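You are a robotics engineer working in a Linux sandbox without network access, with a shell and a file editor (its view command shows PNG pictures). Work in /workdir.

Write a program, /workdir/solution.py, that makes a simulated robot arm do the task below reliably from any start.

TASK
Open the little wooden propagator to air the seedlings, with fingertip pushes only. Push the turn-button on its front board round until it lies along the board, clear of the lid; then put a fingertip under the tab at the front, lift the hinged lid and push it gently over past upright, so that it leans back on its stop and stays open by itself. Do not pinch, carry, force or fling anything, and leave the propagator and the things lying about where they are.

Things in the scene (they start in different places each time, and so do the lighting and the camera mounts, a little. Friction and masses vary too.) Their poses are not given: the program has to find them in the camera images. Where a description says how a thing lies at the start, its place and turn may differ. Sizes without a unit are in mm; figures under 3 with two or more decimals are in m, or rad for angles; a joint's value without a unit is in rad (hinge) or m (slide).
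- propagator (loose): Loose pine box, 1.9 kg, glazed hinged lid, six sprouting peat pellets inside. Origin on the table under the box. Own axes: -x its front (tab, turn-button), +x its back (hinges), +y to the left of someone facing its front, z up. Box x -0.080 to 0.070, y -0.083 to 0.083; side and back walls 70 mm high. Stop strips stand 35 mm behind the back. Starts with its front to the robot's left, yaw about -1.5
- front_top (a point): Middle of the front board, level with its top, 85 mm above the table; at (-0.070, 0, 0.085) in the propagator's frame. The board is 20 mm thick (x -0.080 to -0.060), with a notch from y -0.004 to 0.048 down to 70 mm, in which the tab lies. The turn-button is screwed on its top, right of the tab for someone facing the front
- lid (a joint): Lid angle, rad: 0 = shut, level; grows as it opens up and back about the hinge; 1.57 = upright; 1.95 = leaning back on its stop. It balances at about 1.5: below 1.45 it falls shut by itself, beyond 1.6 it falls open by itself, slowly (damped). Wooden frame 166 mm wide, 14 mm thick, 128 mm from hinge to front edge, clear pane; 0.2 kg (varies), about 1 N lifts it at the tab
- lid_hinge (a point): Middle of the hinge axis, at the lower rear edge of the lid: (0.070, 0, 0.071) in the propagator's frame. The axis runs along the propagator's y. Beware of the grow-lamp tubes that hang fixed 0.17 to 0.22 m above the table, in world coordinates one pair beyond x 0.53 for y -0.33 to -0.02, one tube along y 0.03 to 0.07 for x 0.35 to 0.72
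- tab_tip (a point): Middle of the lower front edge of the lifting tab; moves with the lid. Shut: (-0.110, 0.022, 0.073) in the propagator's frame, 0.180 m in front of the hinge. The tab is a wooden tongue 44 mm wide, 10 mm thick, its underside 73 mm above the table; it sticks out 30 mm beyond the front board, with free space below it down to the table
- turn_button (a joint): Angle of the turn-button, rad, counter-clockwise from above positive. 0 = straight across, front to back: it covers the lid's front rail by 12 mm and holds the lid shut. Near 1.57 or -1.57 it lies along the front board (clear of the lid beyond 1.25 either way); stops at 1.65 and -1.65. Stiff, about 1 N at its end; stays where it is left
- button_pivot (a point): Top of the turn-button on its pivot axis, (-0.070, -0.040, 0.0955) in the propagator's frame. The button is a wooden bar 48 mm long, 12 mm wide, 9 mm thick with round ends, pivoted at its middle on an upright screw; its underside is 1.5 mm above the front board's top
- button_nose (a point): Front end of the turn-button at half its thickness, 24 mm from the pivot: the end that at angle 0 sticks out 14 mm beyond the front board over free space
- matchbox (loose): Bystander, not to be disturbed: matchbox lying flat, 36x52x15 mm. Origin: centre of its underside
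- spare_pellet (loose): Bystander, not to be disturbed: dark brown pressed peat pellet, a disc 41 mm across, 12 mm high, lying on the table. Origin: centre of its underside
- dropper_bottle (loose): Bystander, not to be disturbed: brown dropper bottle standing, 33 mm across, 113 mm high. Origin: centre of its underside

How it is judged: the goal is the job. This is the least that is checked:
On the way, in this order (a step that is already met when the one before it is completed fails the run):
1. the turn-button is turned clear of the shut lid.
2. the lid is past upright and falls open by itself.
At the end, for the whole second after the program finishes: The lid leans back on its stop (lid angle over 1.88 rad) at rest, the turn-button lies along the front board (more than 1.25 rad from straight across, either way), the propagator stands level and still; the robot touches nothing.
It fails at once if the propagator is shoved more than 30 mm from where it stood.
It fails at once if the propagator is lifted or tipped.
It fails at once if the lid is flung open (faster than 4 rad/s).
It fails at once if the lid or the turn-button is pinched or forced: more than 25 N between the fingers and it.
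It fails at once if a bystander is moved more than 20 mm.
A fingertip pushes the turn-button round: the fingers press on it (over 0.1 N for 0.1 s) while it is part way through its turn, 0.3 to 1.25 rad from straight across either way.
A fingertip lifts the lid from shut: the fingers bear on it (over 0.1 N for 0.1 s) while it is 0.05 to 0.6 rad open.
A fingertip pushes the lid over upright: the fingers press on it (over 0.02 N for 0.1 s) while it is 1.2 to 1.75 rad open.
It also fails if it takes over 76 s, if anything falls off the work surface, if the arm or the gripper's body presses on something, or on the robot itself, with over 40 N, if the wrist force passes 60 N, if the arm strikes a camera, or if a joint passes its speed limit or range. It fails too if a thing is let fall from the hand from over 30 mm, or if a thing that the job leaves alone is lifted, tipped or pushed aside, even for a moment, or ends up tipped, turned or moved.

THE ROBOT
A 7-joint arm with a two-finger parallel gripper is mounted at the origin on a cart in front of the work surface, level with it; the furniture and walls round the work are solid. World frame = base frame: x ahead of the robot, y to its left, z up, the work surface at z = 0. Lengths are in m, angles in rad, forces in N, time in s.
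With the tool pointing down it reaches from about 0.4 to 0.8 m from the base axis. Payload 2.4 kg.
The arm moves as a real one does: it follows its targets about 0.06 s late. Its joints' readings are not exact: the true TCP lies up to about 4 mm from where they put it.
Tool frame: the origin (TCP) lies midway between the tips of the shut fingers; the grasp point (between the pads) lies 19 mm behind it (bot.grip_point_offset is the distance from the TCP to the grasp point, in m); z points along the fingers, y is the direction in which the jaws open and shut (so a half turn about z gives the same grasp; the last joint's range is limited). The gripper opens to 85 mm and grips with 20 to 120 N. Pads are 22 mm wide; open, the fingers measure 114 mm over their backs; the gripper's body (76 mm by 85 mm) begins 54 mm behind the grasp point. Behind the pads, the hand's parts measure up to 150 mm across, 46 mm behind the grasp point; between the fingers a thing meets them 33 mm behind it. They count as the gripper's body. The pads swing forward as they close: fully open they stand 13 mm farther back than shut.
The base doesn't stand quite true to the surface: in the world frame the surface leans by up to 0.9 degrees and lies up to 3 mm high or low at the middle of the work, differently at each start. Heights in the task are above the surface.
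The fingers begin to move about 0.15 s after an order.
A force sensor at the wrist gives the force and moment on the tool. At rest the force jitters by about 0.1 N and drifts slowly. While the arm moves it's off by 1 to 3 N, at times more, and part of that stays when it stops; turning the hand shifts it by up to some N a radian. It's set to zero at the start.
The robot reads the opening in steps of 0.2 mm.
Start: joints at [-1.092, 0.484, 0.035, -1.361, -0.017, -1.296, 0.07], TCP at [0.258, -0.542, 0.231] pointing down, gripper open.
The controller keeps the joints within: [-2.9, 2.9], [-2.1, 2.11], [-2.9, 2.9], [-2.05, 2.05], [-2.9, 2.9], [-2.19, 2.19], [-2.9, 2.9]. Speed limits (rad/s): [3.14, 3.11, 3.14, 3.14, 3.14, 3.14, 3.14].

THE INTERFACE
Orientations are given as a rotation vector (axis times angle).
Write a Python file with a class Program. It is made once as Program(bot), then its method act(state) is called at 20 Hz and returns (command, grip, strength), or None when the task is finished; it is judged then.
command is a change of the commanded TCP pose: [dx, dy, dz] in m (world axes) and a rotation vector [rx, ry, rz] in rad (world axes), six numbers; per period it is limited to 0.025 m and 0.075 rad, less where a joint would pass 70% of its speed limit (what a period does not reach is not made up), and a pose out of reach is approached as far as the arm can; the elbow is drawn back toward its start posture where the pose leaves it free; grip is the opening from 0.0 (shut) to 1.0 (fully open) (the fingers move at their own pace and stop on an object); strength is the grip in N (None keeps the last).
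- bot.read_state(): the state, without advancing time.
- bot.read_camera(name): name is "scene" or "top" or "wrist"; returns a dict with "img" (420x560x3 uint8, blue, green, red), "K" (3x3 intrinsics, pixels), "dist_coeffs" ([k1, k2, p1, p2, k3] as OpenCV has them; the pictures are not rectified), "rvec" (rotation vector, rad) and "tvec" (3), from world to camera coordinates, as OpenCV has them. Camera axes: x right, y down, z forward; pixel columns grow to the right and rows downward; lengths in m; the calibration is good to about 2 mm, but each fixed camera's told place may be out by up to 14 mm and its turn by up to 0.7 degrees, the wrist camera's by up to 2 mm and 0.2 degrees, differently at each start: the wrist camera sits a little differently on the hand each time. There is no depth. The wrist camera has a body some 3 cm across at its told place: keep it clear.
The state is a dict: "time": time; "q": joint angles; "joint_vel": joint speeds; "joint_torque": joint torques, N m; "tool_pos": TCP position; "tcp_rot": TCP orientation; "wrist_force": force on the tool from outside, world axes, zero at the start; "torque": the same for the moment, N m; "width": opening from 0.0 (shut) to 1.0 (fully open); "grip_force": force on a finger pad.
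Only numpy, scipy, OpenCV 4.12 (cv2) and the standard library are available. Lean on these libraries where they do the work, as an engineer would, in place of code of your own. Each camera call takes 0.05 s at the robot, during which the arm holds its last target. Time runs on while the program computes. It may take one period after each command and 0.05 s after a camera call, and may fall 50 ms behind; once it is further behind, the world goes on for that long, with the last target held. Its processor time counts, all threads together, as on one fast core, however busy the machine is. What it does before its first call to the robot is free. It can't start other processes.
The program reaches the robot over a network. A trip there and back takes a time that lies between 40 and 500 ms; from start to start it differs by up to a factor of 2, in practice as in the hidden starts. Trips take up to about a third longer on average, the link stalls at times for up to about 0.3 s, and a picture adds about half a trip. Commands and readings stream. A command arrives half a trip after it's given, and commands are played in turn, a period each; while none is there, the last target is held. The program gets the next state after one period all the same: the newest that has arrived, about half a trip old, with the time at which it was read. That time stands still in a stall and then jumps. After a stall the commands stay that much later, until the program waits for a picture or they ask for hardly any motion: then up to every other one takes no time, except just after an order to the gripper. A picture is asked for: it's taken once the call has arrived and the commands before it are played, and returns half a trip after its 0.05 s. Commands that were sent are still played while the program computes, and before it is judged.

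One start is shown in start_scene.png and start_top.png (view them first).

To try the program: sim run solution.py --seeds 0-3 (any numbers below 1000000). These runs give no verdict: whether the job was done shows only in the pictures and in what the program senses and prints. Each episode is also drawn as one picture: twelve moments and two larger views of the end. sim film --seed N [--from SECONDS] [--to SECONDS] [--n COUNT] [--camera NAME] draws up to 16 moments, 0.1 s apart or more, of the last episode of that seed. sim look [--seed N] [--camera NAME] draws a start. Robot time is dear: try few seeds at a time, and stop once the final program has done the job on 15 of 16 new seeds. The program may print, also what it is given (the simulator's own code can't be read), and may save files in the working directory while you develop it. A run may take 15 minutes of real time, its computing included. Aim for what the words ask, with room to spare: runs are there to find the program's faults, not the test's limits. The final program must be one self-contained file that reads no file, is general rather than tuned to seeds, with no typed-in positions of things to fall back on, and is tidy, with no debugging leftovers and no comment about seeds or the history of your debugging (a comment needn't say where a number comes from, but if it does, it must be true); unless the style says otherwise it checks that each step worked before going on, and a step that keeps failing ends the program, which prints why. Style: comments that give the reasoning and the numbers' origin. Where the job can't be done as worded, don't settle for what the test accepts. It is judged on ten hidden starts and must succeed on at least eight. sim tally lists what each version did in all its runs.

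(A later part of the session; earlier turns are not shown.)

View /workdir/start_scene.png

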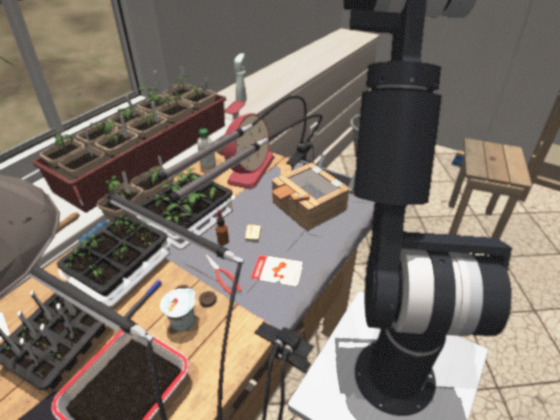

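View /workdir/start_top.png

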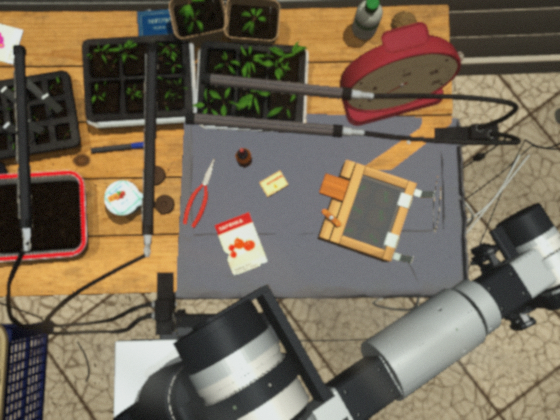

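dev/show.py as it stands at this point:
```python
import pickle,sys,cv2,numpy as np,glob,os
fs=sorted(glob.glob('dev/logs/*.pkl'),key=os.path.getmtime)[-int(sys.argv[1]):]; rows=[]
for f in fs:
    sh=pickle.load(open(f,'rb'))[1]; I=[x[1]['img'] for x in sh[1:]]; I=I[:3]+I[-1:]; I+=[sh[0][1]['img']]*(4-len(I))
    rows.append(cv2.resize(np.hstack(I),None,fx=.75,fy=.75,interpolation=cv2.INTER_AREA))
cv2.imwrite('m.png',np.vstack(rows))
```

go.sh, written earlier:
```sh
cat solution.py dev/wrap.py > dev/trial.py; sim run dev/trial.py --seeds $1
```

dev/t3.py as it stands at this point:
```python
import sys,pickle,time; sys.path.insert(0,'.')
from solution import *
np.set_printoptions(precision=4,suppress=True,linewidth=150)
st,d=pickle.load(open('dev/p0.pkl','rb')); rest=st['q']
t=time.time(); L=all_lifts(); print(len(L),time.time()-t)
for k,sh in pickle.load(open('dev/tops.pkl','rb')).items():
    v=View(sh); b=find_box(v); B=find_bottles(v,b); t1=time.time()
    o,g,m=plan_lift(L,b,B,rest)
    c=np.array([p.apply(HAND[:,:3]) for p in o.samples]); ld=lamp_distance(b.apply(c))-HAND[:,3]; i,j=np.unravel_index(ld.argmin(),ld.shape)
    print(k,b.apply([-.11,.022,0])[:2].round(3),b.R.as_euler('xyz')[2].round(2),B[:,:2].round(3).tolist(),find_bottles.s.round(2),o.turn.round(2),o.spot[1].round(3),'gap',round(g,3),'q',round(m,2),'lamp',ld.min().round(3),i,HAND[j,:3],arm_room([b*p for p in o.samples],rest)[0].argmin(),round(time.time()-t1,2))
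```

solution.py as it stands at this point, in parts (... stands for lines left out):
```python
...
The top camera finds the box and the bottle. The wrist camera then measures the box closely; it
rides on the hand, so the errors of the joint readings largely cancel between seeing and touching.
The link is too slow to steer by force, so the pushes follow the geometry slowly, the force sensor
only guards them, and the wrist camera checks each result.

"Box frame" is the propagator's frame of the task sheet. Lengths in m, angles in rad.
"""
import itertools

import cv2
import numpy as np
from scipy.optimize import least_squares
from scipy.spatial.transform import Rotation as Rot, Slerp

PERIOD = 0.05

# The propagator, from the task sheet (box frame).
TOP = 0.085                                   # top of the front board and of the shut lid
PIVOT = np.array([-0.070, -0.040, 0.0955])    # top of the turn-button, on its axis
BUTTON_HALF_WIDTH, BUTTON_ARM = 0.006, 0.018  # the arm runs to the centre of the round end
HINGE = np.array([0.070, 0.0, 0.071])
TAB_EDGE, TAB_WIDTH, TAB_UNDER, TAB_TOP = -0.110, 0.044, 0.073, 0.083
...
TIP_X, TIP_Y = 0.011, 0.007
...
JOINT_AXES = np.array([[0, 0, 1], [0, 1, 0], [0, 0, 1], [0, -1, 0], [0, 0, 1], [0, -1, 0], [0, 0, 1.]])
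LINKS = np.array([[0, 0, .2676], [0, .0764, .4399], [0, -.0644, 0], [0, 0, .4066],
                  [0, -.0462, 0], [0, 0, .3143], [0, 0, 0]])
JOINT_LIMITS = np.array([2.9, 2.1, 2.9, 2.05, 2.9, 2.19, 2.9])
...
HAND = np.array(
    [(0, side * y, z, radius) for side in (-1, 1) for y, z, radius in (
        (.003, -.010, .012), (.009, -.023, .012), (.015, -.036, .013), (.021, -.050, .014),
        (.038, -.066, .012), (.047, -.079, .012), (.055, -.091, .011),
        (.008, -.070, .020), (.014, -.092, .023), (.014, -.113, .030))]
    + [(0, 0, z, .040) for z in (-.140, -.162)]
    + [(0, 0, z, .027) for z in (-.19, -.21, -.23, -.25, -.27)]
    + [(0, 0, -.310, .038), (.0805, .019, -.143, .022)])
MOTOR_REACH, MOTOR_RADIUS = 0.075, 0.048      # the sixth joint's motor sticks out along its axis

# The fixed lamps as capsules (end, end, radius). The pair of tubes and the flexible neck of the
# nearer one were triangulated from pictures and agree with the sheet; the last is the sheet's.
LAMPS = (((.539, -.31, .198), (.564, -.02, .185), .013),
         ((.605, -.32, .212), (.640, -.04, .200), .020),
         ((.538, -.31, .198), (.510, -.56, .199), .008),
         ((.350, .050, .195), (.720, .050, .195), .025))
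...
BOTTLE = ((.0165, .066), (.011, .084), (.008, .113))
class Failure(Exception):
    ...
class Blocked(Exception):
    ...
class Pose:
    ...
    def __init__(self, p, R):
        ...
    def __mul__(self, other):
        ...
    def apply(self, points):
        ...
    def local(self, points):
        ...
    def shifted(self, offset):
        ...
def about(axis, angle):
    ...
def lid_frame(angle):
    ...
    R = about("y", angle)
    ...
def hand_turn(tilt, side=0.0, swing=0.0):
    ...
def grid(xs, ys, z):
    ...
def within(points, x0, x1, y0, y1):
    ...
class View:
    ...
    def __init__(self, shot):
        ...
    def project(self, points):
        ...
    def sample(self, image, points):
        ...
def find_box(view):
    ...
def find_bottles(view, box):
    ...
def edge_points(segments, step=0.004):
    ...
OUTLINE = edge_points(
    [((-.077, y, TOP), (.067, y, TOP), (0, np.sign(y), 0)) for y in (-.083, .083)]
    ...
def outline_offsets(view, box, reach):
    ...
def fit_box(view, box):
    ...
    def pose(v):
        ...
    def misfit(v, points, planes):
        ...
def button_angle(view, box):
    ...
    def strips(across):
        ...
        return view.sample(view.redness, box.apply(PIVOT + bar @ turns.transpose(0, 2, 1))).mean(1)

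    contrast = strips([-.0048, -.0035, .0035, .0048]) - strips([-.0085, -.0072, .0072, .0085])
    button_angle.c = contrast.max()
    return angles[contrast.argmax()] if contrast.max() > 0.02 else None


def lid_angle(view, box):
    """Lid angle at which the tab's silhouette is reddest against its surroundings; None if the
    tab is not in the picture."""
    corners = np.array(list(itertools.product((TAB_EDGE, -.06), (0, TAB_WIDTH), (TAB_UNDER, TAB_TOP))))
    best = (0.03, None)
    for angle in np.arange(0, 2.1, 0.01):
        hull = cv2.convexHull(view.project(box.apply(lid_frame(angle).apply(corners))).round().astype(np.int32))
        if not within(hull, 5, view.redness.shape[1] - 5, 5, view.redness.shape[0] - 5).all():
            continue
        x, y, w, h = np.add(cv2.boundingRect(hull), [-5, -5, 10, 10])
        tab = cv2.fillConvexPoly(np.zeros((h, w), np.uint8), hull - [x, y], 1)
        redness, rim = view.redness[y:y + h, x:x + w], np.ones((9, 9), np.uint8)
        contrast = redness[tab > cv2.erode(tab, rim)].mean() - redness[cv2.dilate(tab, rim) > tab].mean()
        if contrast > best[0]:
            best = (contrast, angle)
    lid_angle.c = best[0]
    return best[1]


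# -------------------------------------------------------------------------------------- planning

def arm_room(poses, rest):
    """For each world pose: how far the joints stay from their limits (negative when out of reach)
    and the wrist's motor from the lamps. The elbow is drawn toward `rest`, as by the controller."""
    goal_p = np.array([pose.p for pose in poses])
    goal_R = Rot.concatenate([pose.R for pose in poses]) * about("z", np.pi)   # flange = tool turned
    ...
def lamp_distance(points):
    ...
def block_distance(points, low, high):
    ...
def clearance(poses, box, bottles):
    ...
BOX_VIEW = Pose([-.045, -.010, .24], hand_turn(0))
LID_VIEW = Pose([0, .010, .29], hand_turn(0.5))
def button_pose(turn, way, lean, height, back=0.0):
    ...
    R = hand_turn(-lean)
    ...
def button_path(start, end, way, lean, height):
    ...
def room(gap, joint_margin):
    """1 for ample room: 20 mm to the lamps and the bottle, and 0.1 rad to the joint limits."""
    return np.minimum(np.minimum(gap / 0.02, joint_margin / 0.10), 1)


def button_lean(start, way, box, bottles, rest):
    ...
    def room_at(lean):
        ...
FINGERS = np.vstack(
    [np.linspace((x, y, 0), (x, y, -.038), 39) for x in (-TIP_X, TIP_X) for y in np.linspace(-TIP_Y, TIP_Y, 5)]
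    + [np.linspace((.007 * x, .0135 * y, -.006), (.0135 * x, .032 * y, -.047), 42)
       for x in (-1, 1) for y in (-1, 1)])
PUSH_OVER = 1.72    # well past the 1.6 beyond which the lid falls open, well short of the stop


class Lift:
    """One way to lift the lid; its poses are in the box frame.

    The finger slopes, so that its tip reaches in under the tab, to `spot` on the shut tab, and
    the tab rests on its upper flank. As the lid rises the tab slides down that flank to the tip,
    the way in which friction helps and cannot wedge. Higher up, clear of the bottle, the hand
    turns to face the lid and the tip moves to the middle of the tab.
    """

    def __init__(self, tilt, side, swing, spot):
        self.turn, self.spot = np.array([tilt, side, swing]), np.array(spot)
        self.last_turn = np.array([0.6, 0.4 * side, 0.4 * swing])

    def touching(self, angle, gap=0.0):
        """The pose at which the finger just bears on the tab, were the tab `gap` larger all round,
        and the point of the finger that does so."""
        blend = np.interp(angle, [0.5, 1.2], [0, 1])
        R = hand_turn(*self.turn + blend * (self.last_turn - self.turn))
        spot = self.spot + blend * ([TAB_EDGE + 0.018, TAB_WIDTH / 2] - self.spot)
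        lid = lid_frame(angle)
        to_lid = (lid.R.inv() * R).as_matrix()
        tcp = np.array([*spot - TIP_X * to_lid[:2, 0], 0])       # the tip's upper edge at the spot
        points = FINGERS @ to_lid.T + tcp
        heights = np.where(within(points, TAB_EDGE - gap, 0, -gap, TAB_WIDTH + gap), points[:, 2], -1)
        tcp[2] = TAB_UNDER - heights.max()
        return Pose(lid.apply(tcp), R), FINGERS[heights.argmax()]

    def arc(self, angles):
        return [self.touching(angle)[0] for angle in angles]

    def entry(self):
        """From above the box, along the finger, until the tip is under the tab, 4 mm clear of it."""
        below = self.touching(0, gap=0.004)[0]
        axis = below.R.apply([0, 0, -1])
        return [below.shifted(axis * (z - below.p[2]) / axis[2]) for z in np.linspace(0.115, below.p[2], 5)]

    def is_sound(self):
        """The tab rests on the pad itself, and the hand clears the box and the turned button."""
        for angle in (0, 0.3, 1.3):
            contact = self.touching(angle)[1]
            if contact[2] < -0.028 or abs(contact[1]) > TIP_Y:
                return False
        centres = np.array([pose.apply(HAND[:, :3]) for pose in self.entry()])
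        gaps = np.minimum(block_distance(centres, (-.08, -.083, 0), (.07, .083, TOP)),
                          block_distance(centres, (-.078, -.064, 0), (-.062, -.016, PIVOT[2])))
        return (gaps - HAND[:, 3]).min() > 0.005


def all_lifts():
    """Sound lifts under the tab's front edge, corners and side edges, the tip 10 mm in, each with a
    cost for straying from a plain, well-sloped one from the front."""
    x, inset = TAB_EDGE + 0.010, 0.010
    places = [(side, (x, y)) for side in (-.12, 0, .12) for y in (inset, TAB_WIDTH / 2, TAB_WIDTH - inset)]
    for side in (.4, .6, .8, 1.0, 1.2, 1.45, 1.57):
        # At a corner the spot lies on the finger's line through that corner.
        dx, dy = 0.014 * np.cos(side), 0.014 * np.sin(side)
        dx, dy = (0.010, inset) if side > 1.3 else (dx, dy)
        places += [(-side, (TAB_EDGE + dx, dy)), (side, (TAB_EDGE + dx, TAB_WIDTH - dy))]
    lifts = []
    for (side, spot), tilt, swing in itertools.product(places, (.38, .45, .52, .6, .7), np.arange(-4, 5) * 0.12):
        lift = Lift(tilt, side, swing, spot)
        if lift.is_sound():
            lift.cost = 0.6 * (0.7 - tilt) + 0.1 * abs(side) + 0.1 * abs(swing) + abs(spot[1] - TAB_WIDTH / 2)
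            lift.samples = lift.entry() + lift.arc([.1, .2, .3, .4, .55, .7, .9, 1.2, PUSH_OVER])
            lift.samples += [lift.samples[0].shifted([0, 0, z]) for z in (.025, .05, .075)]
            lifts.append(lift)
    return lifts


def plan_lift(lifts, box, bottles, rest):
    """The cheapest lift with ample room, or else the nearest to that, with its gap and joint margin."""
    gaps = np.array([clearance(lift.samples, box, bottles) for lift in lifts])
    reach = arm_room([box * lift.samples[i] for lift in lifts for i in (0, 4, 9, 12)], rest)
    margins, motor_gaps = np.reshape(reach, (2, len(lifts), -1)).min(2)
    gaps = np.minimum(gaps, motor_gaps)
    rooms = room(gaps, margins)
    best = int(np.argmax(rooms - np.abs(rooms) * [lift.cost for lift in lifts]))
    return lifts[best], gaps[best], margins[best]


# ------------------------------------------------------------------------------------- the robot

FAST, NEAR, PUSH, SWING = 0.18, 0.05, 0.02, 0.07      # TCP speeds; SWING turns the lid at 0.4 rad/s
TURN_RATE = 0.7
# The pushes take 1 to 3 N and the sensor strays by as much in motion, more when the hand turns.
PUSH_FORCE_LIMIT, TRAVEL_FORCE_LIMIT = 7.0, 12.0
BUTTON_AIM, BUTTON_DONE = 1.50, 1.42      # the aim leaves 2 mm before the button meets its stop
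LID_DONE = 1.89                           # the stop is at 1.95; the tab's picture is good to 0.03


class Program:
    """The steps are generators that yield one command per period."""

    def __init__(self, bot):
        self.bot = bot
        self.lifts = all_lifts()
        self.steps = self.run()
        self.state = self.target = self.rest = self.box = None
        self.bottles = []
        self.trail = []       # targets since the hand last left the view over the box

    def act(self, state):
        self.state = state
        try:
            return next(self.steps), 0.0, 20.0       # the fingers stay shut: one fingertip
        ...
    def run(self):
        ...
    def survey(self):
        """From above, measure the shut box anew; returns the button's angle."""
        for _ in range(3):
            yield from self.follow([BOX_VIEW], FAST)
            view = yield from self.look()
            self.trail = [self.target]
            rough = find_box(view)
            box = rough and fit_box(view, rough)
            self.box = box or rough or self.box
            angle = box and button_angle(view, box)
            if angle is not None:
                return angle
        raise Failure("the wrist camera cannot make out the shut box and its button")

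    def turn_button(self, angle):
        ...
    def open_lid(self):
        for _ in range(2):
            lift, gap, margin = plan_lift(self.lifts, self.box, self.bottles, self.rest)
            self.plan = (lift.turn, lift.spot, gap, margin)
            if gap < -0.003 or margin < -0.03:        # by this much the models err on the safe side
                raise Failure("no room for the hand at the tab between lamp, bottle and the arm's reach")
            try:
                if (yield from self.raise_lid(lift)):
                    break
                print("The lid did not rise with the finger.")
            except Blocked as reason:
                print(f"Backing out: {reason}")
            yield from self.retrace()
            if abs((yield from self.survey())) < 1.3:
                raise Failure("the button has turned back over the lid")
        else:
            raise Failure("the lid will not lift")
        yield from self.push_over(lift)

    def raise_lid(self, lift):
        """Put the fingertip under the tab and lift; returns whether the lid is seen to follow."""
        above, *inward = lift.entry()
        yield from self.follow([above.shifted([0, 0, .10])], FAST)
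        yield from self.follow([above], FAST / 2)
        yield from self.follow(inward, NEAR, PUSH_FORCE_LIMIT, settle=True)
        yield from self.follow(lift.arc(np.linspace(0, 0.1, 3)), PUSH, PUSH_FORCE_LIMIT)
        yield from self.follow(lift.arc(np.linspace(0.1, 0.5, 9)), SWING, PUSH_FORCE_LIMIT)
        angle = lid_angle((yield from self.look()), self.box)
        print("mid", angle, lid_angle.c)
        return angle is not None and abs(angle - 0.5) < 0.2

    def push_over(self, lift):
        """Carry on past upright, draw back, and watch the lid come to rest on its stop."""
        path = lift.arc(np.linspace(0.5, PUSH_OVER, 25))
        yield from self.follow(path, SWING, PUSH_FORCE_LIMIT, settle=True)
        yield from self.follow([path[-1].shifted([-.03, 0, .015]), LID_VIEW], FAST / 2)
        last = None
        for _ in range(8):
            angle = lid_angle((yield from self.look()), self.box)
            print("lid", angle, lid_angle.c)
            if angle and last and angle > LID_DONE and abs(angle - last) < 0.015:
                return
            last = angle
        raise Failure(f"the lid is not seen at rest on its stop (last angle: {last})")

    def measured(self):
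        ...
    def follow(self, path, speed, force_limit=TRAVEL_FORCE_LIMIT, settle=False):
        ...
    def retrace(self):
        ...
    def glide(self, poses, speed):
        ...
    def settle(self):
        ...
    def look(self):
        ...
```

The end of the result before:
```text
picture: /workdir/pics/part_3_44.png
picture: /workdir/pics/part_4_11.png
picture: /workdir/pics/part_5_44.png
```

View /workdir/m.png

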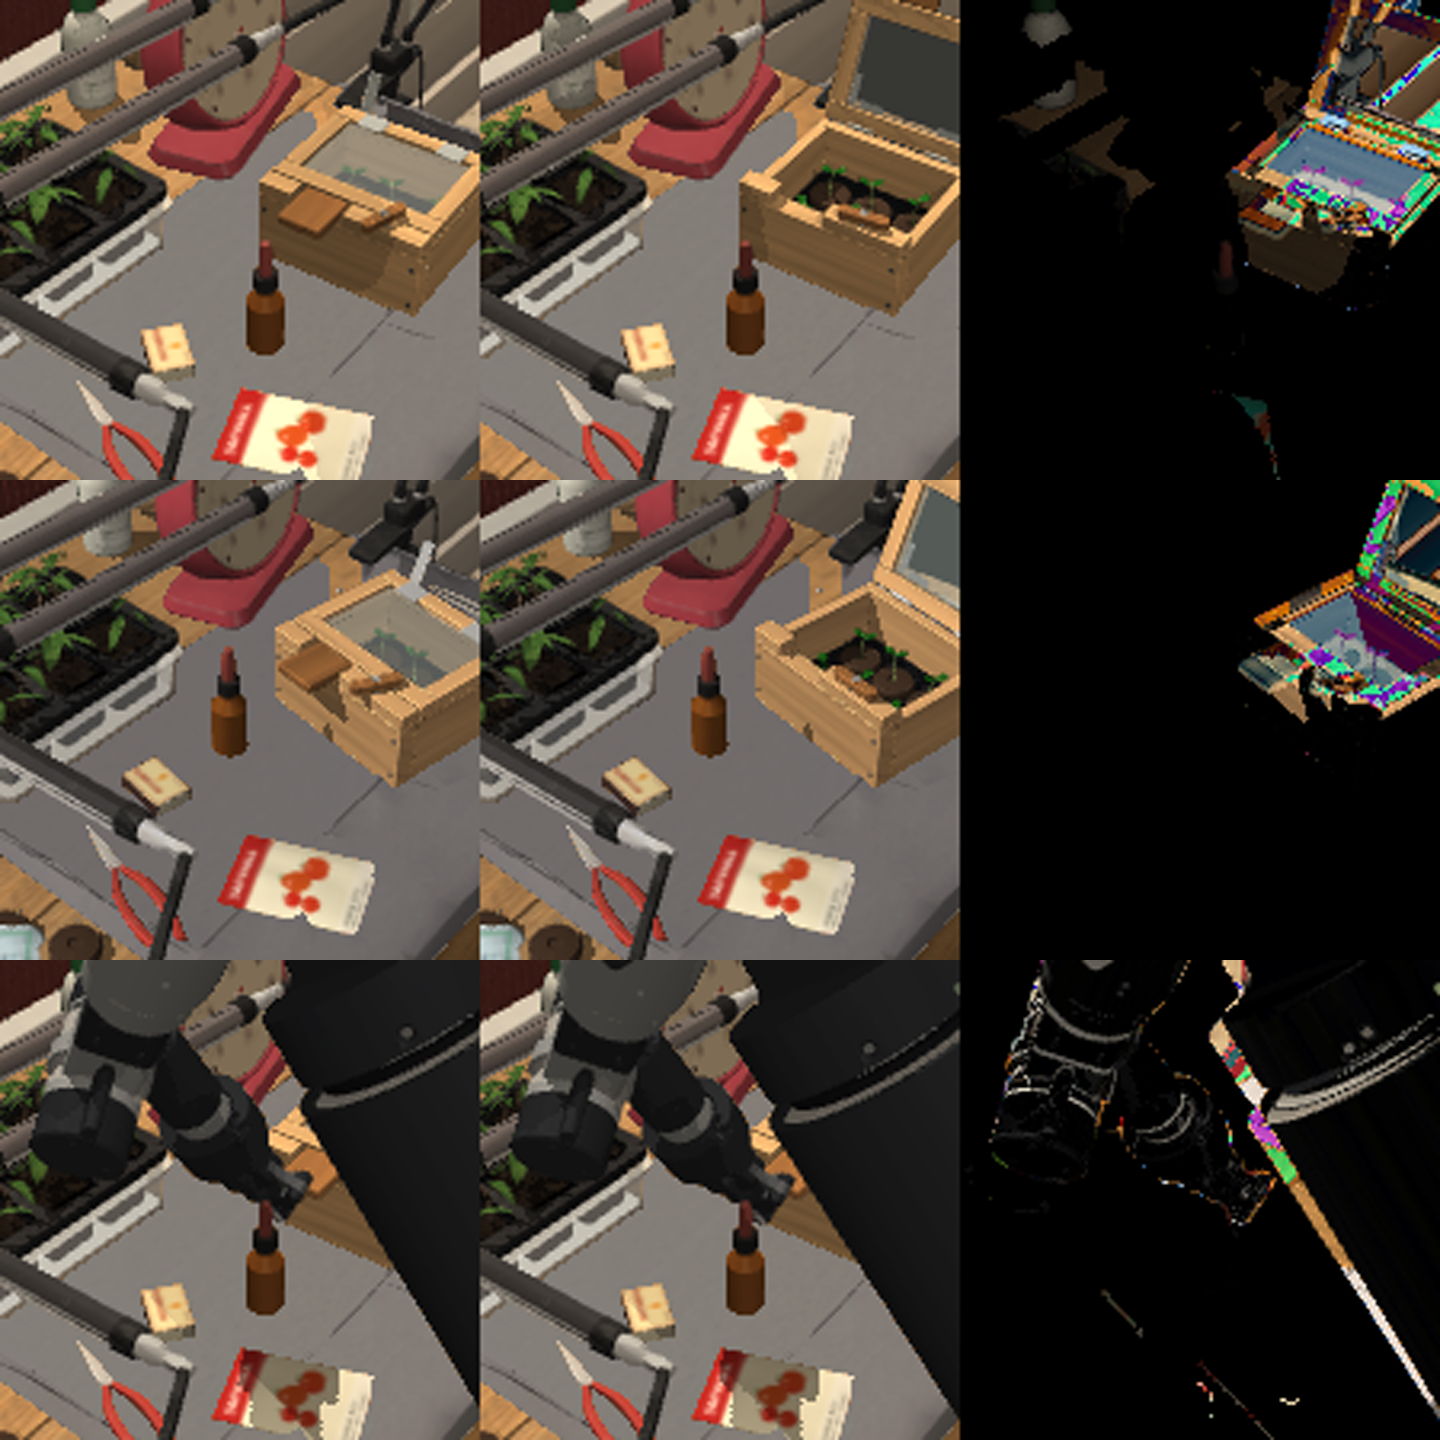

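```bash
cd /workdir; python3 - <<'E'
s=open('solution.py').read()
def rep(a,b):
    global s
    assert s.count(a)==1,a
    s=s.replace(a,b)
def cut(a,b,new):
    global s
    i=s.index(a); j=s.index(b,i) if b else len(s)
    s=s[:i]+new+s[j:]
cut('class Lift:','# ------------------------------------------------------------------------------------- the robot','''class Lift:
    """One way to lift the lid; its poses are in the box frame.

    The finger slopes, so that its tip reaches in under the tab and the tab rests on its upper
    flank. As the lid rises the tab slides down that flank to the tip, the way in which friction
    helps and cannot wedge. `shape` holds the hand's turn at the start (tilt, side, swing), the
    change in that by 0.45 rad of lift, and the spot (x, y) under the shut tab that the tip reaches.
    Higher up, the hand turns to face the lid and the tip moves to the middle of the tab.
    """

    def __init__(self, shape):
        self.shape = np.array(shape)
        first, change, spot = np.split(self.shape, [3, 6])
        middle = first + change
        last = (0.6, 0.4 * middle[1], 0.4 * middle[2], TAB_EDGE + 0.018, TAB_WIDTH / 2)
        self.course = make_interp_spline(
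            [0, 0.1, 0.45, 0.65, 1.25, PUSH_OVER], [np.r_[first, spot]] * 2 + [np.r_[middle, spot]] * 2 + [last] * 2, k=1)
        # What it costs to stray from a plain, well-sloped lift under the middle of the front edge.
        self.cost = (np.abs(first - [0.7, 0, 0]) @ [0.6, 0.1, 0.1] + 0.1 * np.abs(change).sum()
                     + abs(spot[1] - TAB_WIDTH / 2))

    def touching(self, angle, gap=0.0):
        """The pose at which the finger just bears on the tab, were the tab `gap` larger all round,
        and the point of the finger that does so; the point is None if the finger misses."""
        *turn, x, y = self.course(angle)
        R, lid = hand_turn(*turn), lid_frame(angle)
        to_lid = (lid.R.inv() * R).as_matrix()
        tcp = np.array([x, y, 0]) - TIP_X * to_lid[:, 0]         # the tip's upper edge at the spot
        points = FINGERS @ to_lid.T + tcp
        under = within(points, TAB_EDGE - gap, 0, -gap, TAB_WIDTH + gap)
        highest = np.where(under, points[:, 2], -1).argmax()
        tcp[2] += TAB_UNDER - points[highest, 2]
        return Pose(lid.apply(tcp), R), FINGERS[highest] if under.any() else None

    def arc(self, angles):
        return [self.touching(angle)[0] for angle in angles]

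    @cached_property
    def entry(self):
        """From above the box, along the finger, until the tip is under the tab, 4 mm clear of it."""
        below = self.touching(0, gap=0.004)[0]
        axis = below.R.apply([0, 0, -1])
        return [below.shifted(axis * (z - below.p[2]) / axis[2]) for z in np.linspace(0.10, below.p[2], 5)]

    @cached_property
    def samples(self):
        """Poses that stand for the whole move; the first four are those that strain the elbow."""
        return ([self.entry[0], self.entry[-1]] + self.arc([.45, 1.25, .1, .2, .3, .55, .7, .85, 1.0, PUSH_OVER])
                + self.entry[1:-1] + [self.entry[0].shifted([0, 0, z]) for z in (.025, .05, .075, .1)])

    def is_sound(self):
        """The tip would still catch the tab were it 7.5 mm smaller all round; the tab rests on the
        pad itself and slides only toward the tip; the hand clears the box and the turned button."""
        reach = 0.028
        for angle in (0, 0.25, 0.45, 0.9, 1.3):
            contact = self.touching(angle)[1]
            if self.touching(angle, gap=-0.0075)[1] is None or abs(contact[1]) > TIP_Y or -contact[2] > reach:
                return False
            reach = -contact[2] + 0.001 if angle < 0.45 else 0.028
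        centres = np.array([pose.apply(HAND[:, :3]) for pose in self.entry])
        gaps = np.minimum(block_distance(centres, (-.08, -.083, 0), (.07, .083, TOP)),
                          block_distance(centres, (-.078, -.064, 0), (-.062, -.016, PIVOT[2])))
        return (gaps - HAND[:, 3]).min() > 0.005


def stock_lifts():
    """Sound lifts under the tab's front edge, corners and side edges, with the tip 10 mm in."""
    places = [(0, .010, y) for y in (.012, TAB_WIDTH / 2, TAB_WIDTH - .012)]
    for side, x, y in ((.4, .011, .008), (.8, .010, .010), (1.2, .007, .011), (1.57, .005, .010)):
        places += [(-side, x, y), (side, x, TAB_WIDTH - y)]
    lifts = [Lift([tilt, side, swing, 0, 0, 0, TAB_EDGE + x, y]) for (side, x, y), tilt, swing
             in itertools.product(places, (.38, .45, .52, .6, .7), np.arange(-4, 5) * 0.12)]
    return [lift for lift in lifts if lift.is_sound()]


def plan_lift(stock, box, bottles, rest):
    """The cheapest lift with ample room. Where lamp, bottle and reach leave no such lift in stock,
    random changes to the best few are tried, in shrinking steps, to find what room there is."""
    def rate(lifts):
        reach = arm_room([box * pose for lift in lifts for pose in lift.samples[:4]], rest)
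        for lift, (margin, motor_gap) in zip(lifts, np.reshape(reach, (2, len(lifts), 4)).min(2).T):
            lift.gap, lift.margin = min(clearance(lift.samples, box, bottles), motor_gap), margin
            lift.room = room(lift.gap, margin)
        return lifts

    def ranked(lifts):
        return sorted(lifts, key=lambda lift: abs(lift.room) * lift.cost - lift.room)[:6]

    best, random = ranked(rate(stock)), np.random.default_rng(0)
    for step in (1, 1, 0.7, 0.7, 0.5, 0.5, 0.3):
        if best[0].room > 0.7:
            break
        spread = step * np.array([.05, .12, .08, .08, .15, .12, .0015, .002])
        trials = [Lift(random.normal(lift.shape, spread)) for lift in best for _ in range(25)]
        best = ranked(rate(best + [lift for lift in trials if lift.is_sound()]))
    return best[0]


''')
rep("import itertools\n","import itertools\nfrom functools import cached_property\n")
rep("from scipy.optimize","from scipy.interpolate import make_interp_spline\nfrom scipy.optimize")
rep("self.lifts = all_lifts()","self.lifts = stock_lifts()")
rep('''            lift, gap, margin = plan_lift(self.lifts, self.box, self.bottles, self.rest)
            self.plan = (lift.turn, lift.spot, gap, margin)
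            if gap < -0.003 or margin < -0.03:        # by this much the models err on the safe side
''','''            lift = plan_lift(self.lifts, self.box, self.bottles, self.rest)
            self.plan = (lift.shape, lift.gap, lift.margin)
            if lift.room < -0.1:      # the models of hand and obstacles are each about 2 mm too fat
''')
rep("lift.entry()","lift.entry")
rep("    return [lift for lift in lifts if lift.is_sound()]","    return [lift for lift in lifts if lift.is_sound() and lift.samples]")
rep("(joint_margin / 0.10), 1)" if 0 else "np.minimum(gap / 0.02, joint_margin / 0.10)","np.minimum(gap / 0.02, (joint_margin - 0.02) / 0.08)")
rep("(.0805, .019, -.143, .022)","(.0805, .019, -.143, .021)")
open('solution.py','w').write(s)
E
cat > dev/t3.py <<'E'
import sys,pickle,time; sys.path.insert(0,'.')
from solution import *
np.set_printoptions(precision=3,suppress=True,linewidth=150)
st,d=pickle.load(open('dev/p0.pkl','rb')); rest=st['q']
t=time.time(); L=stock_lifts(); print(len(L),time.time()-t)
for k,sh in pickle.load(open('dev/tops.pkl','rb')).items():
    v=View(sh); b=find_box(v); B=find_bottles(v,b); t1=time.process_time(); b.p[2]=-.003
    o=plan_lift(L,b,B,rest); t1=time.process_time()-t1
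    c=np.array([p.apply(HAND[:,:3]) for p in o.samples]); ld=lamp_distance(b.apply(c))-HAND[:,3]; i,j=np.unravel_index(ld.argmin(),ld.shape)
    P=o.entry+o.arc(np.linspace(0,1.72,60))
    print(k,b.apply([-.11,.022,0])[:2],o.shape,'gap %.3f q %.2f dense %.3f %.2f lamp %.3f'%(o.gap,o.margin,clearance(P,b,B),arm_room([b*p for p in P],rest)[0].min(),ld.min()),i,HAND[j,:3],round(t1,2))
E
OMP_NUM_THREADS=1 python3 dev/t3.py
```

```text
233 1.5694530010223389
1 [ 0.441 -0.187] [ 0.38  -0.4    0.36   0.     0.     0.    -0.099  0.008] gap 0.016 q 0.16 dense 0.016 0.16 lamp 0.021 15 [ 0.    -0.055 -0.091] 0.58
2 [ 0.465 -0.265] [ 0.6   -0.4    0.24   0.     0.     0.    -0.099  0.008] gap 0.019 q 0.09 dense 0.019 0.09 lamp 0.019 2 [ 0.    -0.055 -0.091] 0.56
3 [ 0.4   -0.256] [ 0.45   0.     0.36   0.     0.     0.    -0.1    0.032] gap 0.036 q 0.11 dense 0.039 0.11 lamp 0.038 15 [ 0.    -0.055 -0.091] 0.39
4 [ 0.422 -0.219] [ 0.45   0.     0.24   0.     0.     0.    -0.1    0.032] gap 0.027 q 0.10 dense 0.028 0.10 lamp 0.027 15 [ 0.    -0.055 -0.091] 0.45
5 [ 0.404 -0.273] [ 0.6    0.     0.24   0.     0.     0.    -0.1    0.022] gap 0.028 q 0.15 dense 0.037 0.15 lamp 0.028 15 [ 0.    -0.055 -0.091] 0.49
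6 [ 0.368 -0.255] [ 0.6    0.4    0.24   0.     0.     0.    -0.099  0.036] gap 0.029 q 0.15 dense 0.044 0.15 lamp 0.036 15 [ 0.    -0.055 -0.091] 0.64
10 [ 0.438 -0.222] [ 0.52   0.     0.     0.     0.     0.    -0.1    0.012] gap 0.022 q 0.13 dense 0.024 0.13 lamp 0.022 15 [ 0.    -0.055 -0.091] 0.64
11 [ 0.453 -0.235] [ 0.348 -1.068  0.49   0.016  0.533 -0.115 -0.102  0.008] gap 0.013 q 0.07 dense 0.012 0.07 lamp 0.019 2 [ 0.    -0.055 -0.091] 5.16
12 [ 0.398 -0.241] [ 0.6    0.4    0.     0.     0.     0.    -0.099  0.036] gap 0.023 q 0.13 dense 0.030 0.13 lamp 0.027 15 [ 0.    -0.055 -0.091] 0.4
13 [ 0.452 -0.286] [ 0.6   -0.4    0.36   0.     0.     0.    -0.099  0.008] gap 0.026 q 0.10 dense 0.026 0.09 lamp 0.026 16 [ 0.    -0.055 -0.091] 0.35
14 [ 0.421 -0.253] [ 0.52   0.     0.36   0.     0.     0.    -0.1    0.022] gap 0.022 q 0.11 dense 0.025 0.11 lamp 0.025 11 [ 0.    -0.003 -0.01 ] 0.7
15 [ 0.519 -0.305] [ 0.533 -1.066  0.152  0.048 -0.152  0.06  -0.099  0.007] gap 0.011 q 0.07 dense 0.011 0.07 lamp 0.011 1 [ 0.081  0.019 -0.143] 5.56
16 [ 0.437 -0.225] [ 0.45   0.     0.24   0.     0.     0.    -0.1    0.022] gap 0.021 q 0.12 dense 0.022 0.12 lamp 0.021 15 [ 0.    -0.055 -0.091] 0.6
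17 [ 0.427 -0.265] [ 0.52   0.     0.36   0.     0.     0.    -0.1    0.022] gap 0.020 q 0.13 dense 0.020 0.13 lamp 0.020 11 [ 0.    -0.003 -0.01 ] 0.61
18 [ 0.394 -0.261] [ 0.6    0.     0.36   0.     0.     0.    -0.1    0.022] gap 0.022 q 0.15 dense 0.042 0.15 lamp 0.032 16 [ 0.    -0.055 -0.091] 0.51
19 [ 0.519 -0.275] [ 0.456 -0.941  0.042  0.008 -0.303 -0.019 -0.101  0.008] gap 0.012 q 0.07 dense 0.013 0.07 lamp 0.012 15 [ 0.    -0.055 -0.091] 4.23
20 [ 0.449 -0.237] [ 0.52   0.     0.     0.     0.     0.    -0.1    0.022] gap 0.018 q 0.09 dense 0.017 0.09 lamp 0.018 6 [ 0.    -0.055 -0.091] 0.36
21 [ 0.425 -0.281] [ 0.7    0.     0.24   0.     0.     0.    -0.1    0.012] gap 0.020 q 0.15 dense 0.030 0.15 lamp 0.021 16 [ 0.    -0.055 -0.091] 0.42
22 [ 0.455 -0.255] [ 0.38   0.     0.     0.     0.     0.    -0.1    0.012] gap 0.021 q 0.11 dense 0.021 0.11 lamp 0.021 6 [ 0.    -0.055 -0.091] 0.36
23 [ 0.477 -0.292] [ 0.338 -0.061 -0.241 -0.119  0.045 -0.013 -0.102  0.007] gap 0.017 q 0.08 dense 0.015 0.08 lamp 0.017 5 [ 0.    -0.055 -0.091] 0.79
24 [ 0.492 -0.27 ] [ 0.544 -0.869  0.294 -0.05   0.125 -0.164 -0.103  0.01 ] gap 0.012 q 0.07 dense 0.010 0.07 lamp 0.012 2 [ 0.    -0.055 -0.091] 4.34
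25 [ 0.451 -0.258] [ 0.6    0.     0.12   0.     0.     0.    -0.1    0.012] gap 0.020 q 0.09 dense 0.019 0.09 lamp 0.020 2 [ 0.    -0.055 -0.091] 0.43
26 [ 0.494 -0.295] [ 0.443 -0.54   0.134 -0.122  0.049 -0.165 -0.1    0.007] gap 0.015 q 0.08 dense 0.014 0.08 lamp 0.015 6 [ 0.    -0.055 -0.091] 1.24
27 [ 0.434 -0.288] [ 0.7    0.     0.12   0.     0.     0.    -0.1    0.012] gap 0.025 q 0.11 dense 0.029 0.10 lamp 0.025 15 [ 0.    -0.055 -0.091] 0.36
28 [ 0.454 -0.255] [ 0.6    0.     0.12   0.     0.     0.    -0.1    0.012] gap 0.017 q 0.10 dense 0.017 0.10 lamp 0.017 2 [ 0.    -0.055 -0.091] 0.37
29 [ 0.453 -0.201] [ 0.38   0.     0.     0.     0.     0.    -0.1    0.012] gap 0.023 q 0.10 dense 0.023 0.10 lamp 0.023 0 [ 0.    -0.055 -0.091] 0.37
30 [ 0.477 -0.284] [ 0.45 -0.8   0.36  0.    0.    0.   -0.1   0.01] gap 0.015 q 0.14 dense 0.016 0.14 lamp 0.015 15 [ 0.    -0.055 -0.091] 0.36
31 [ 0.452 -0.246] [ 0.45   0.     0.12   0.     0.     0.    -0.1    0.022] gap 0.016 q 0.09 dense 0.016 0.08 lamp 0.016 11 [ 0.    -0.003 -0.01 ] 0.42
32 [ 0.391 -0.261] [ 0.6    0.     0.36   0.     0.     0.    -0.1    0.022] gap 0.022 q 0.14 dense 0.045 0.14 lamp 0.035 16 [ 0.    -0.055 -0.091] 0.37
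33 [ 0.507 -0.229] [ 0.453 -0.849  0.197 -0.035 -0.094 -0.084 -0.099  0.007] gap 0.013 q 0.07 dense 0.014 0.07 lamp 0.013 15 [ 0.    -0.055 -0.091] 5.56
34 [ 0.439 -0.15 ] [ 0.347 -0.008  0.145 -0.028  0.002 -0.074 -0.102  0.011] gap 0.016 q 0.08 dense 0.016 0.08 lamp 0.034 15 [ 0.    -0.055 -0.091] 1.51
35 [ 0.413 -0.277] [ 0.6    0.     0.24   0.     0.     0.    -0.1    0.022] gap 0.024 q 0.15 dense 0.033 0.15 lamp 0.024 15 [ 0.    -0.055 -0.091] 0.35
36 [ 0.478 -0.279] [ 0.371 -0.029 -0.062  0.061 -0.138 -0.034 -0.1    0.013] gap 0.015 q 0.08 dense 0.015 0.08 lamp 0.015 6 [ 0.    -0.055 -0.091] 0.78
37 [ 0.465 -0.257] [ 0.45  -0.4    0.12   0.     0.     0.    -0.099  0.008] gap 0.022 q 0.10 dense 0.021 0.10 lamp 0.022 15 [ 0.    -0.055 -0.091] 0.36
38 [ 0.418 -0.235] [ 0.45   0.     0.36   0.     0.     0.    -0.1    0.022] gap 0.025 q 0.13 dense 0.031 0.13 lamp 0.028 15 [ 0.    -0.055 -0.091] 0.35
39 [ 0.388 -0.276] [ 0.52   0.4    0.12   0.     0.     0.    -0.099  0.036] gap 0.020 q 0.18 dense 0.020 0.18 lamp 0.024 15 [ 0.    -0.055 -0.091] 0.35
40 [ 0.471 -0.237] [ 0.52  -0.4    0.12   0.     0.     0.    -0.099  0.008] gap 0.017 q 0.09 dense 0.017 0.09 lamp 0.017 15 [ 0.    -0.055 -0.091] 0.35
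41 [ 0.349 -0.274] [ 0.7    0.8    0.12   0.     0.     0.    -0.1    0.034] gap 0.036 q 0.15 dense 0.043 0.15 lamp 0.043 0 [ 0.     0.    -0.162] 0.33
42 [ 0.394 -0.259] [ 0.6    0.     0.36   0.     0.     0.    -0.1    0.022] gap 0.022 q 0.17 dense 0.038 0.17 lamp 0.029 16 [ 0.    -0.055 -0.091] 0.35
43 [ 0.411 -0.247] [ 0.52   0.8    0.     0.     0.     0.    -0.1    0.034] gap 0.018 q 0.14 dense 0.018 0.14 lamp 0.018 11 [ 0.    -0.003 -0.01 ] 0.35
44 [ 0.446 -0.241] [ 0.331  0.02   0.054 -0.163  0.09  -0.13  -0.102  0.035] gap 0.007 q 0.17 dense 0.007 0.17 lamp 0.007 0 [ 0.    -0.055 -0.091] 3.35
45 [ 0.447 -0.293] [ 0.6   -0.4    0.24   0.     0.     0.    -0.099  0.008] gap 0.024 q 0.11 dense 0.029 0.11 lamp 0.024 15 [ 0.    -0.055 -0.091] 0.35
46 [ 0.412 -0.267] [ 0.52   0.     0.36   0.     0.     0.    -0.1    0.022] gap 0.031 q 0.12 dense 0.033 0.12 lamp 0.031 16 [ 0.    -0.055 -0.091] 0.35
47 [ 0.455 -0.288] [ 0.45   0.     0.     0.     0.     0.    -0.1    0.012] gap 0.019 q 0.11 dense 0.018 0.11 lamp 0.019 6 [ 0.    -0.055 -0.091] 0.36
48 [ 0.448 -0.219] [ 0.45   0.     0.12   0.     0.     0.    -0.1    0.012] gap 0.024 q 0.10 dense 0.025 0.10 lamp 0.024 15 [ 0.    -0.055 -0.091] 0.36
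49 [ 0.464 -0.262] [ 0.45  -0.4    0.24   0.     0.     0.    -0.099  0.008] gap 0.022 q 0.11 dense 0.022 0.10 lamp 0.022 2 [ 0.    -0.055 -0.091] 0.53
```

```bash
cd /workdir; cat > dev/t10.py <<'E'
import sys,pickle,glob; sys.path.insert(0,'.')
from solution import *
np.set_printoptions(precision=2,suppress=True,linewidth=200)
out=[]
for f in sorted(glob.glob('dev/logs/*.pkl')):
    log,shots,boxes,segs=pickle.load(open(f,'rb')); b=Pose(boxes[-1][1],Rot.from_rotvec(boxes[-1][2])); k=boxes[-1][0]
    if len(shots)<k+3: continue
    row=[]
    for i in (k,k+1,len(shots)-1):
        v=View(shots[i][1]); row+=[shots[i][1]['img'][::2,::2],cv2.applyColorMap(np.clip(v.redness*800,0,255).astype(np.uint8),cv2.COLORMAP_TURBO)[::2,::2]]
        print(f,i,lid_angle(v,b),lid_angle.c)
    out.append(np.hstack(row))
cv2.imwrite('m.png',np.vstack(out[-7:]))
E
python3 dev/t10.py
```

View /workdir/m.png

```text
dev/logs/4071_3381.pkl 3 0.0 0.05104679
dev/logs/4071_3381.pkl 4 0.62 0.041528367
dev/logs/4071_3381.pkl 6 1.95 0.052658565
dev/logs/4291_3558.pkl 2 0.0 0.06898847
dev/logs/4291_3558.pkl 3 0.51 0.052802235
dev/logs/4291_3558.pkl 5 1.94 0.048681244
dev/logs/4320_3700.pkl 2 0.0 0.088275276
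dev/logs/4320_3700.pkl 3 0.51 0.05856868
dev/logs/4320_3700.pkl 5 1.97 0.06502855
```

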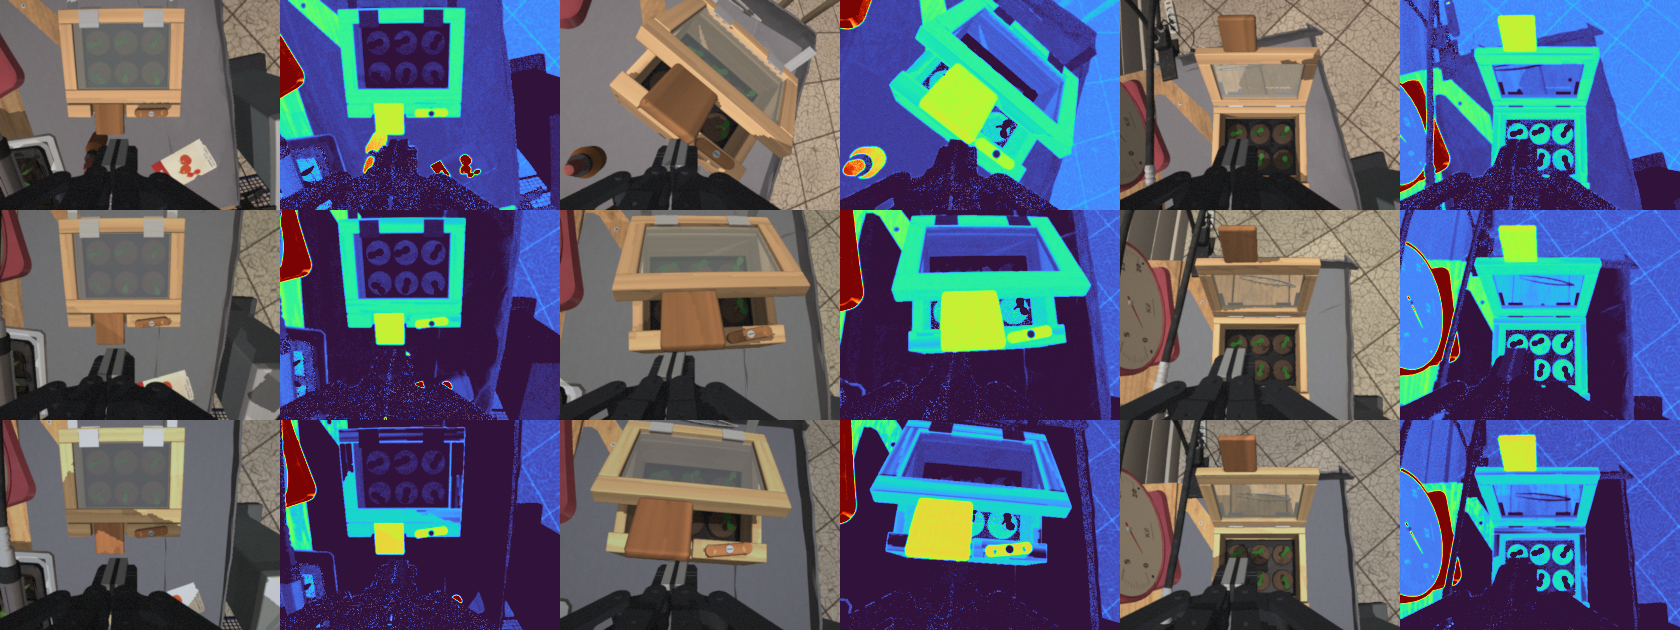

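```bash
cd /workdir; python3 - <<'E'
s=open('solution.py').read()
def rep(a,b):
    global s
    assert s.count(a)==1,a
    s=s.replace(a,b)
def cut(a,b,new):
    global s
    i=s.index(a); j=s.index(b,i) if b else len(s)
    s=s[:i]+new+s[j:]
cut('def lid_angle','# -------------------------------------------------------------------------------------- planning','''def tab_redness(view, box):
    """The tab's colour in this lighting, from a picture of the shut box."""
    patch = grid(np.linspace(-.10, -.065, 8), np.linspace(.008, .036, 8), TAB_TOP)
    return np.median(view.sample(view.redness, box.apply(patch)))


def lid_angle(view, box, redness):
    """Lid angle at which the tab's silhouette best matches the patch of the tab's colour; None if
    there is no such patch. Pine is at least 0.06 less red than the tab."""
    mask = np.abs(view.redness - redness) < 0.03
    corners = np.array(list(itertools.product((TAB_EDGE, -.06), (0, TAB_WIDTH), (TAB_UNDER, TAB_TOP))))
    best = (0.5, None)
    for angle in np.arange(0, 2.1, 0.01):
        uv = view.project(box.apply(lid_frame(angle).apply(corners)))
        if not within(uv.mean(0), 0, mask.shape[1], 0, mask.shape[0]):
            continue
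        tab = cv2.fillConvexPoly(np.zeros(mask.shape, np.uint8), cv2.convexHull(uv.round().astype(np.int32)), 1)
        rim = cv2.dilate(tab, np.ones((13, 13), np.uint8)) > tab
        match = mask[tab > 0].mean() - mask[rim].mean()
        if match > best[0]:
            best = (match, angle)
    lid_angle.c = best[0]
    return best[1]


''')
rep('''            if angle is not None:
                return angle
''','''            if angle is not None:
                self.tab_redness = tab_redness(view, box)
                return angle
''')
rep("self.rest = self.box = None","self.rest = self.box = self.tab_redness = None")
s=s.replace("lid_angle((yield from self.look()), self.box)","lid_angle((yield from self.look()), self.box, self.tab_redness)")
open('solution.py','w').write(s)
E
sed -i 's/print(f,i,lid_angle(v,b),lid_angle.c)/t=time.time(); print(f,i,lid_angle(v,b,tab_redness(View(shots[k][1]),b)),lid_angle.c,time.time()-t)/; s/import sys,/import time,sys,/' dev/t10.py; python3 dev/t10.py; sh dev/go.sh 19;  sh dev/go.sh 33; sh dev/go.sh 15; python3 dev/show.py 3
```

View /workdir/m.png

```text
dev/logs/4071_3381.pkl 3 0.0 0.7547208393674781 0.15106773376464844
dev/logs/4071_3381.pkl 4 0.51 0.8546754648098933 0.12489199638366699
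dev/logs/4071_3381.pkl 6 1.95 0.866023764422249 0.1838819980621338
dev/logs/4291_3558.pkl 2 0.02 0.8460791454236465 0.14801740646362305
dev/logs/4291_3558.pkl 3 0.51 0.8824452224696345 0.11834096908569336
dev/logs/4291_3558.pkl 5 1.97 0.8581929692645054 0.1853485107421875
dev/logs/4320_3700.pkl 2 0.0 0.8362472297463679 0.14154887199401855
dev/logs/4320_3700.pkl 3 0.5 0.8900194711387476 0.11667537689208984
dev/logs/4320_3700.pkl 5 1.97 0.8387434554973822 0.18385815620422363
seed 19: ran (51.7 s, 5.17 s of it while the program computed)
  peaks (forces smoothed over 0.04 s; joint_speed as a share of its limit): {'wrist_N': 4.34, 'joint_speed': 0.36}
  printed:
    t 3.8 box [ 0.4567 -0.3731 -0.004 ] [ 0.0025 -0.0008 -1.9652] (94, 94) button -0.18 0.105963245
    t 11.8 box [ 0.4567 -0.3731 -0.0044] [ 0.0048 -0.0036 -1.966 ] (123, 123) button -1.54 0.09274302
    Button at -1.54 rad.
    mid None 0.5
    The lid did not rise with the finger.
    t 31.0 box [ 0.4573 -0.3736 -0.004 ] [ 0.0027 -0.0041 -1.9848] (123, 121) button -1.55 0.08971756
    mid None 0.5
    The lid did not rise with the finger.
    t 50.1 box [ 0.458  -0.3741 -0.0041] [ 0.0034 -0.0034 -2.0052] (123, 123) button -1.54 0.0895922
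    Giving up: the lid will not lift
    plan (array([ 0.4614, -0.9357,  0.0173, -0.0213, -0.305 , -0.1418, -0.1019,  0.0099]), np.float64(0.010681649619350978), np.float64(0.0671085246692904)) bottles [[-0.24799999999999994, -0.05999999999999986]]
    segs [(2.4, 1.9), (5.0, 2.1), (5.9, 1.6), (8.3, 2.3, 0.3), (9.4, 1.8), (10.4, 2.1), (16.1, 1.8), (17.5, 1.9), (19.6, 1.1, 0.2), (21.4, 1.7), (22.8, 2.1), (30.1, 1.1), (34.7, 1.6), (36.1, 1.4), (38.7, 1.2, 0.3), (40.5, 1.5), (41.8, 2.6), (49.1, 1.3)] min q4 -2.0267205307622875
    dev/logs/4567_3731.pkl
seed 19 drawn, picture: /workdir/pics/film_9_19.png
1 run
seed 33: ran (33.13 s, 3.35 s of it while the program computed)
  peaks (forces smoothed over 0.04 s; joint_speed as a share of its limit): {'wrist_N': 4.48, 'joint_speed': 0.21}
  printed:
    t 3.6 box [ 0.4641 -0.3375 -0.004 ] [-0.0096 -0.0146 -1.7749] (129, 128) button 0.09 0.10727532
    t 11.9 box [ 0.4644 -0.3374 -0.0041] [-0.0063 -0.0111 -1.7728] (129, 129) button -1.50 0.09523017
    Button at -1.50 rad.
    mid 0.52 0.8016893867661803
    lid 1.99 0.7937477071611998
    lid 1.99 0.7968325131942872
    Done: the button lies along the board and the lid rests on its stop.
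    plan (array([ 0.4453, -0.7907,  0.1682, -0.046 , -0.1105, -0.1287, -0.0993,  0.0057]), np.float64(0.012947747775989654), np.float64(0.07381187409197687)) bottles [[-0.22999999999999993, -0.005999999999999811]]
    segs [(2.6, 1.7), (4.9, 1.7), (5.8, 1.7), (8.5, 3.8, 0.7), (9.5, 2.9), (10.5, 2.0), (15.9, 1.5), (17.3, 1.6), (19.5, 0.9, 0.2), (21.4, 1.4), (22.8, 1.7), (28.0, 4.1, 0.4), (29.5, 2.0)] min q4 -2.014936178354755
    dev/logs/4641_3375.pkl
seed 33 drawn, picture: /workdir/pics/film_10_33.png
1 run
seed 15: ran (33.15 s, 2.85 s of it while the program computed)
  peaks (forces smoothed over 0.04 s; joint_speed as a share of its limit): {'wrist_N': 4.81, 'joint_speed': 0.27}
  printed:
    t 3.2 box [ 0.4581 -0.405  -0.0063] [-0.      0.0015 -1.9685] (118, 118) button 0.07 0.1032161
    t 11.8 box [ 0.458  -0.4047 -0.0062] [-0.0033  0.0061 -1.968 ] (125, 123) button 1.55 0.10316196
    Button at 1.55 rad.
    mid 0.5 0.9186499106835062
    lid 1.98 0.7853650337579626
    lid 1.96 0.7825813806969552
    lid 1.97 0.786860164521876
    Done: the button lies along the board and the lid rests on its stop.
    plan (array([ 0.5306, -0.9372,  0.0435,  0.0037, -0.2249, -0.0469, -0.1004,  0.0079]), np.float64(0.012446891005692278), np.float64(0.06991764891363994)) bottles [[-0.27999999999999997, -0.04799999999999985]]
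    segs [(2.3, 1.7), (4.4, 1.6), (5.3, 1.5), (8.1, 2.2, 0.3), (9.2, 1.8), (10.2, 1.4), (15.6, 1.5), (17.0, 1.3), (19.6, 1.3, 0.4), (21.3, 1.6), (22.7, 1.9), (27.5, 4.2, 1.4), (29.0, 1.8)] min q4 -2.0343662971642646
    dev/logs/4581_4050.pkl
seed 15 drawn, picture: /workdir/pics/film_11_15.png
1 run
```

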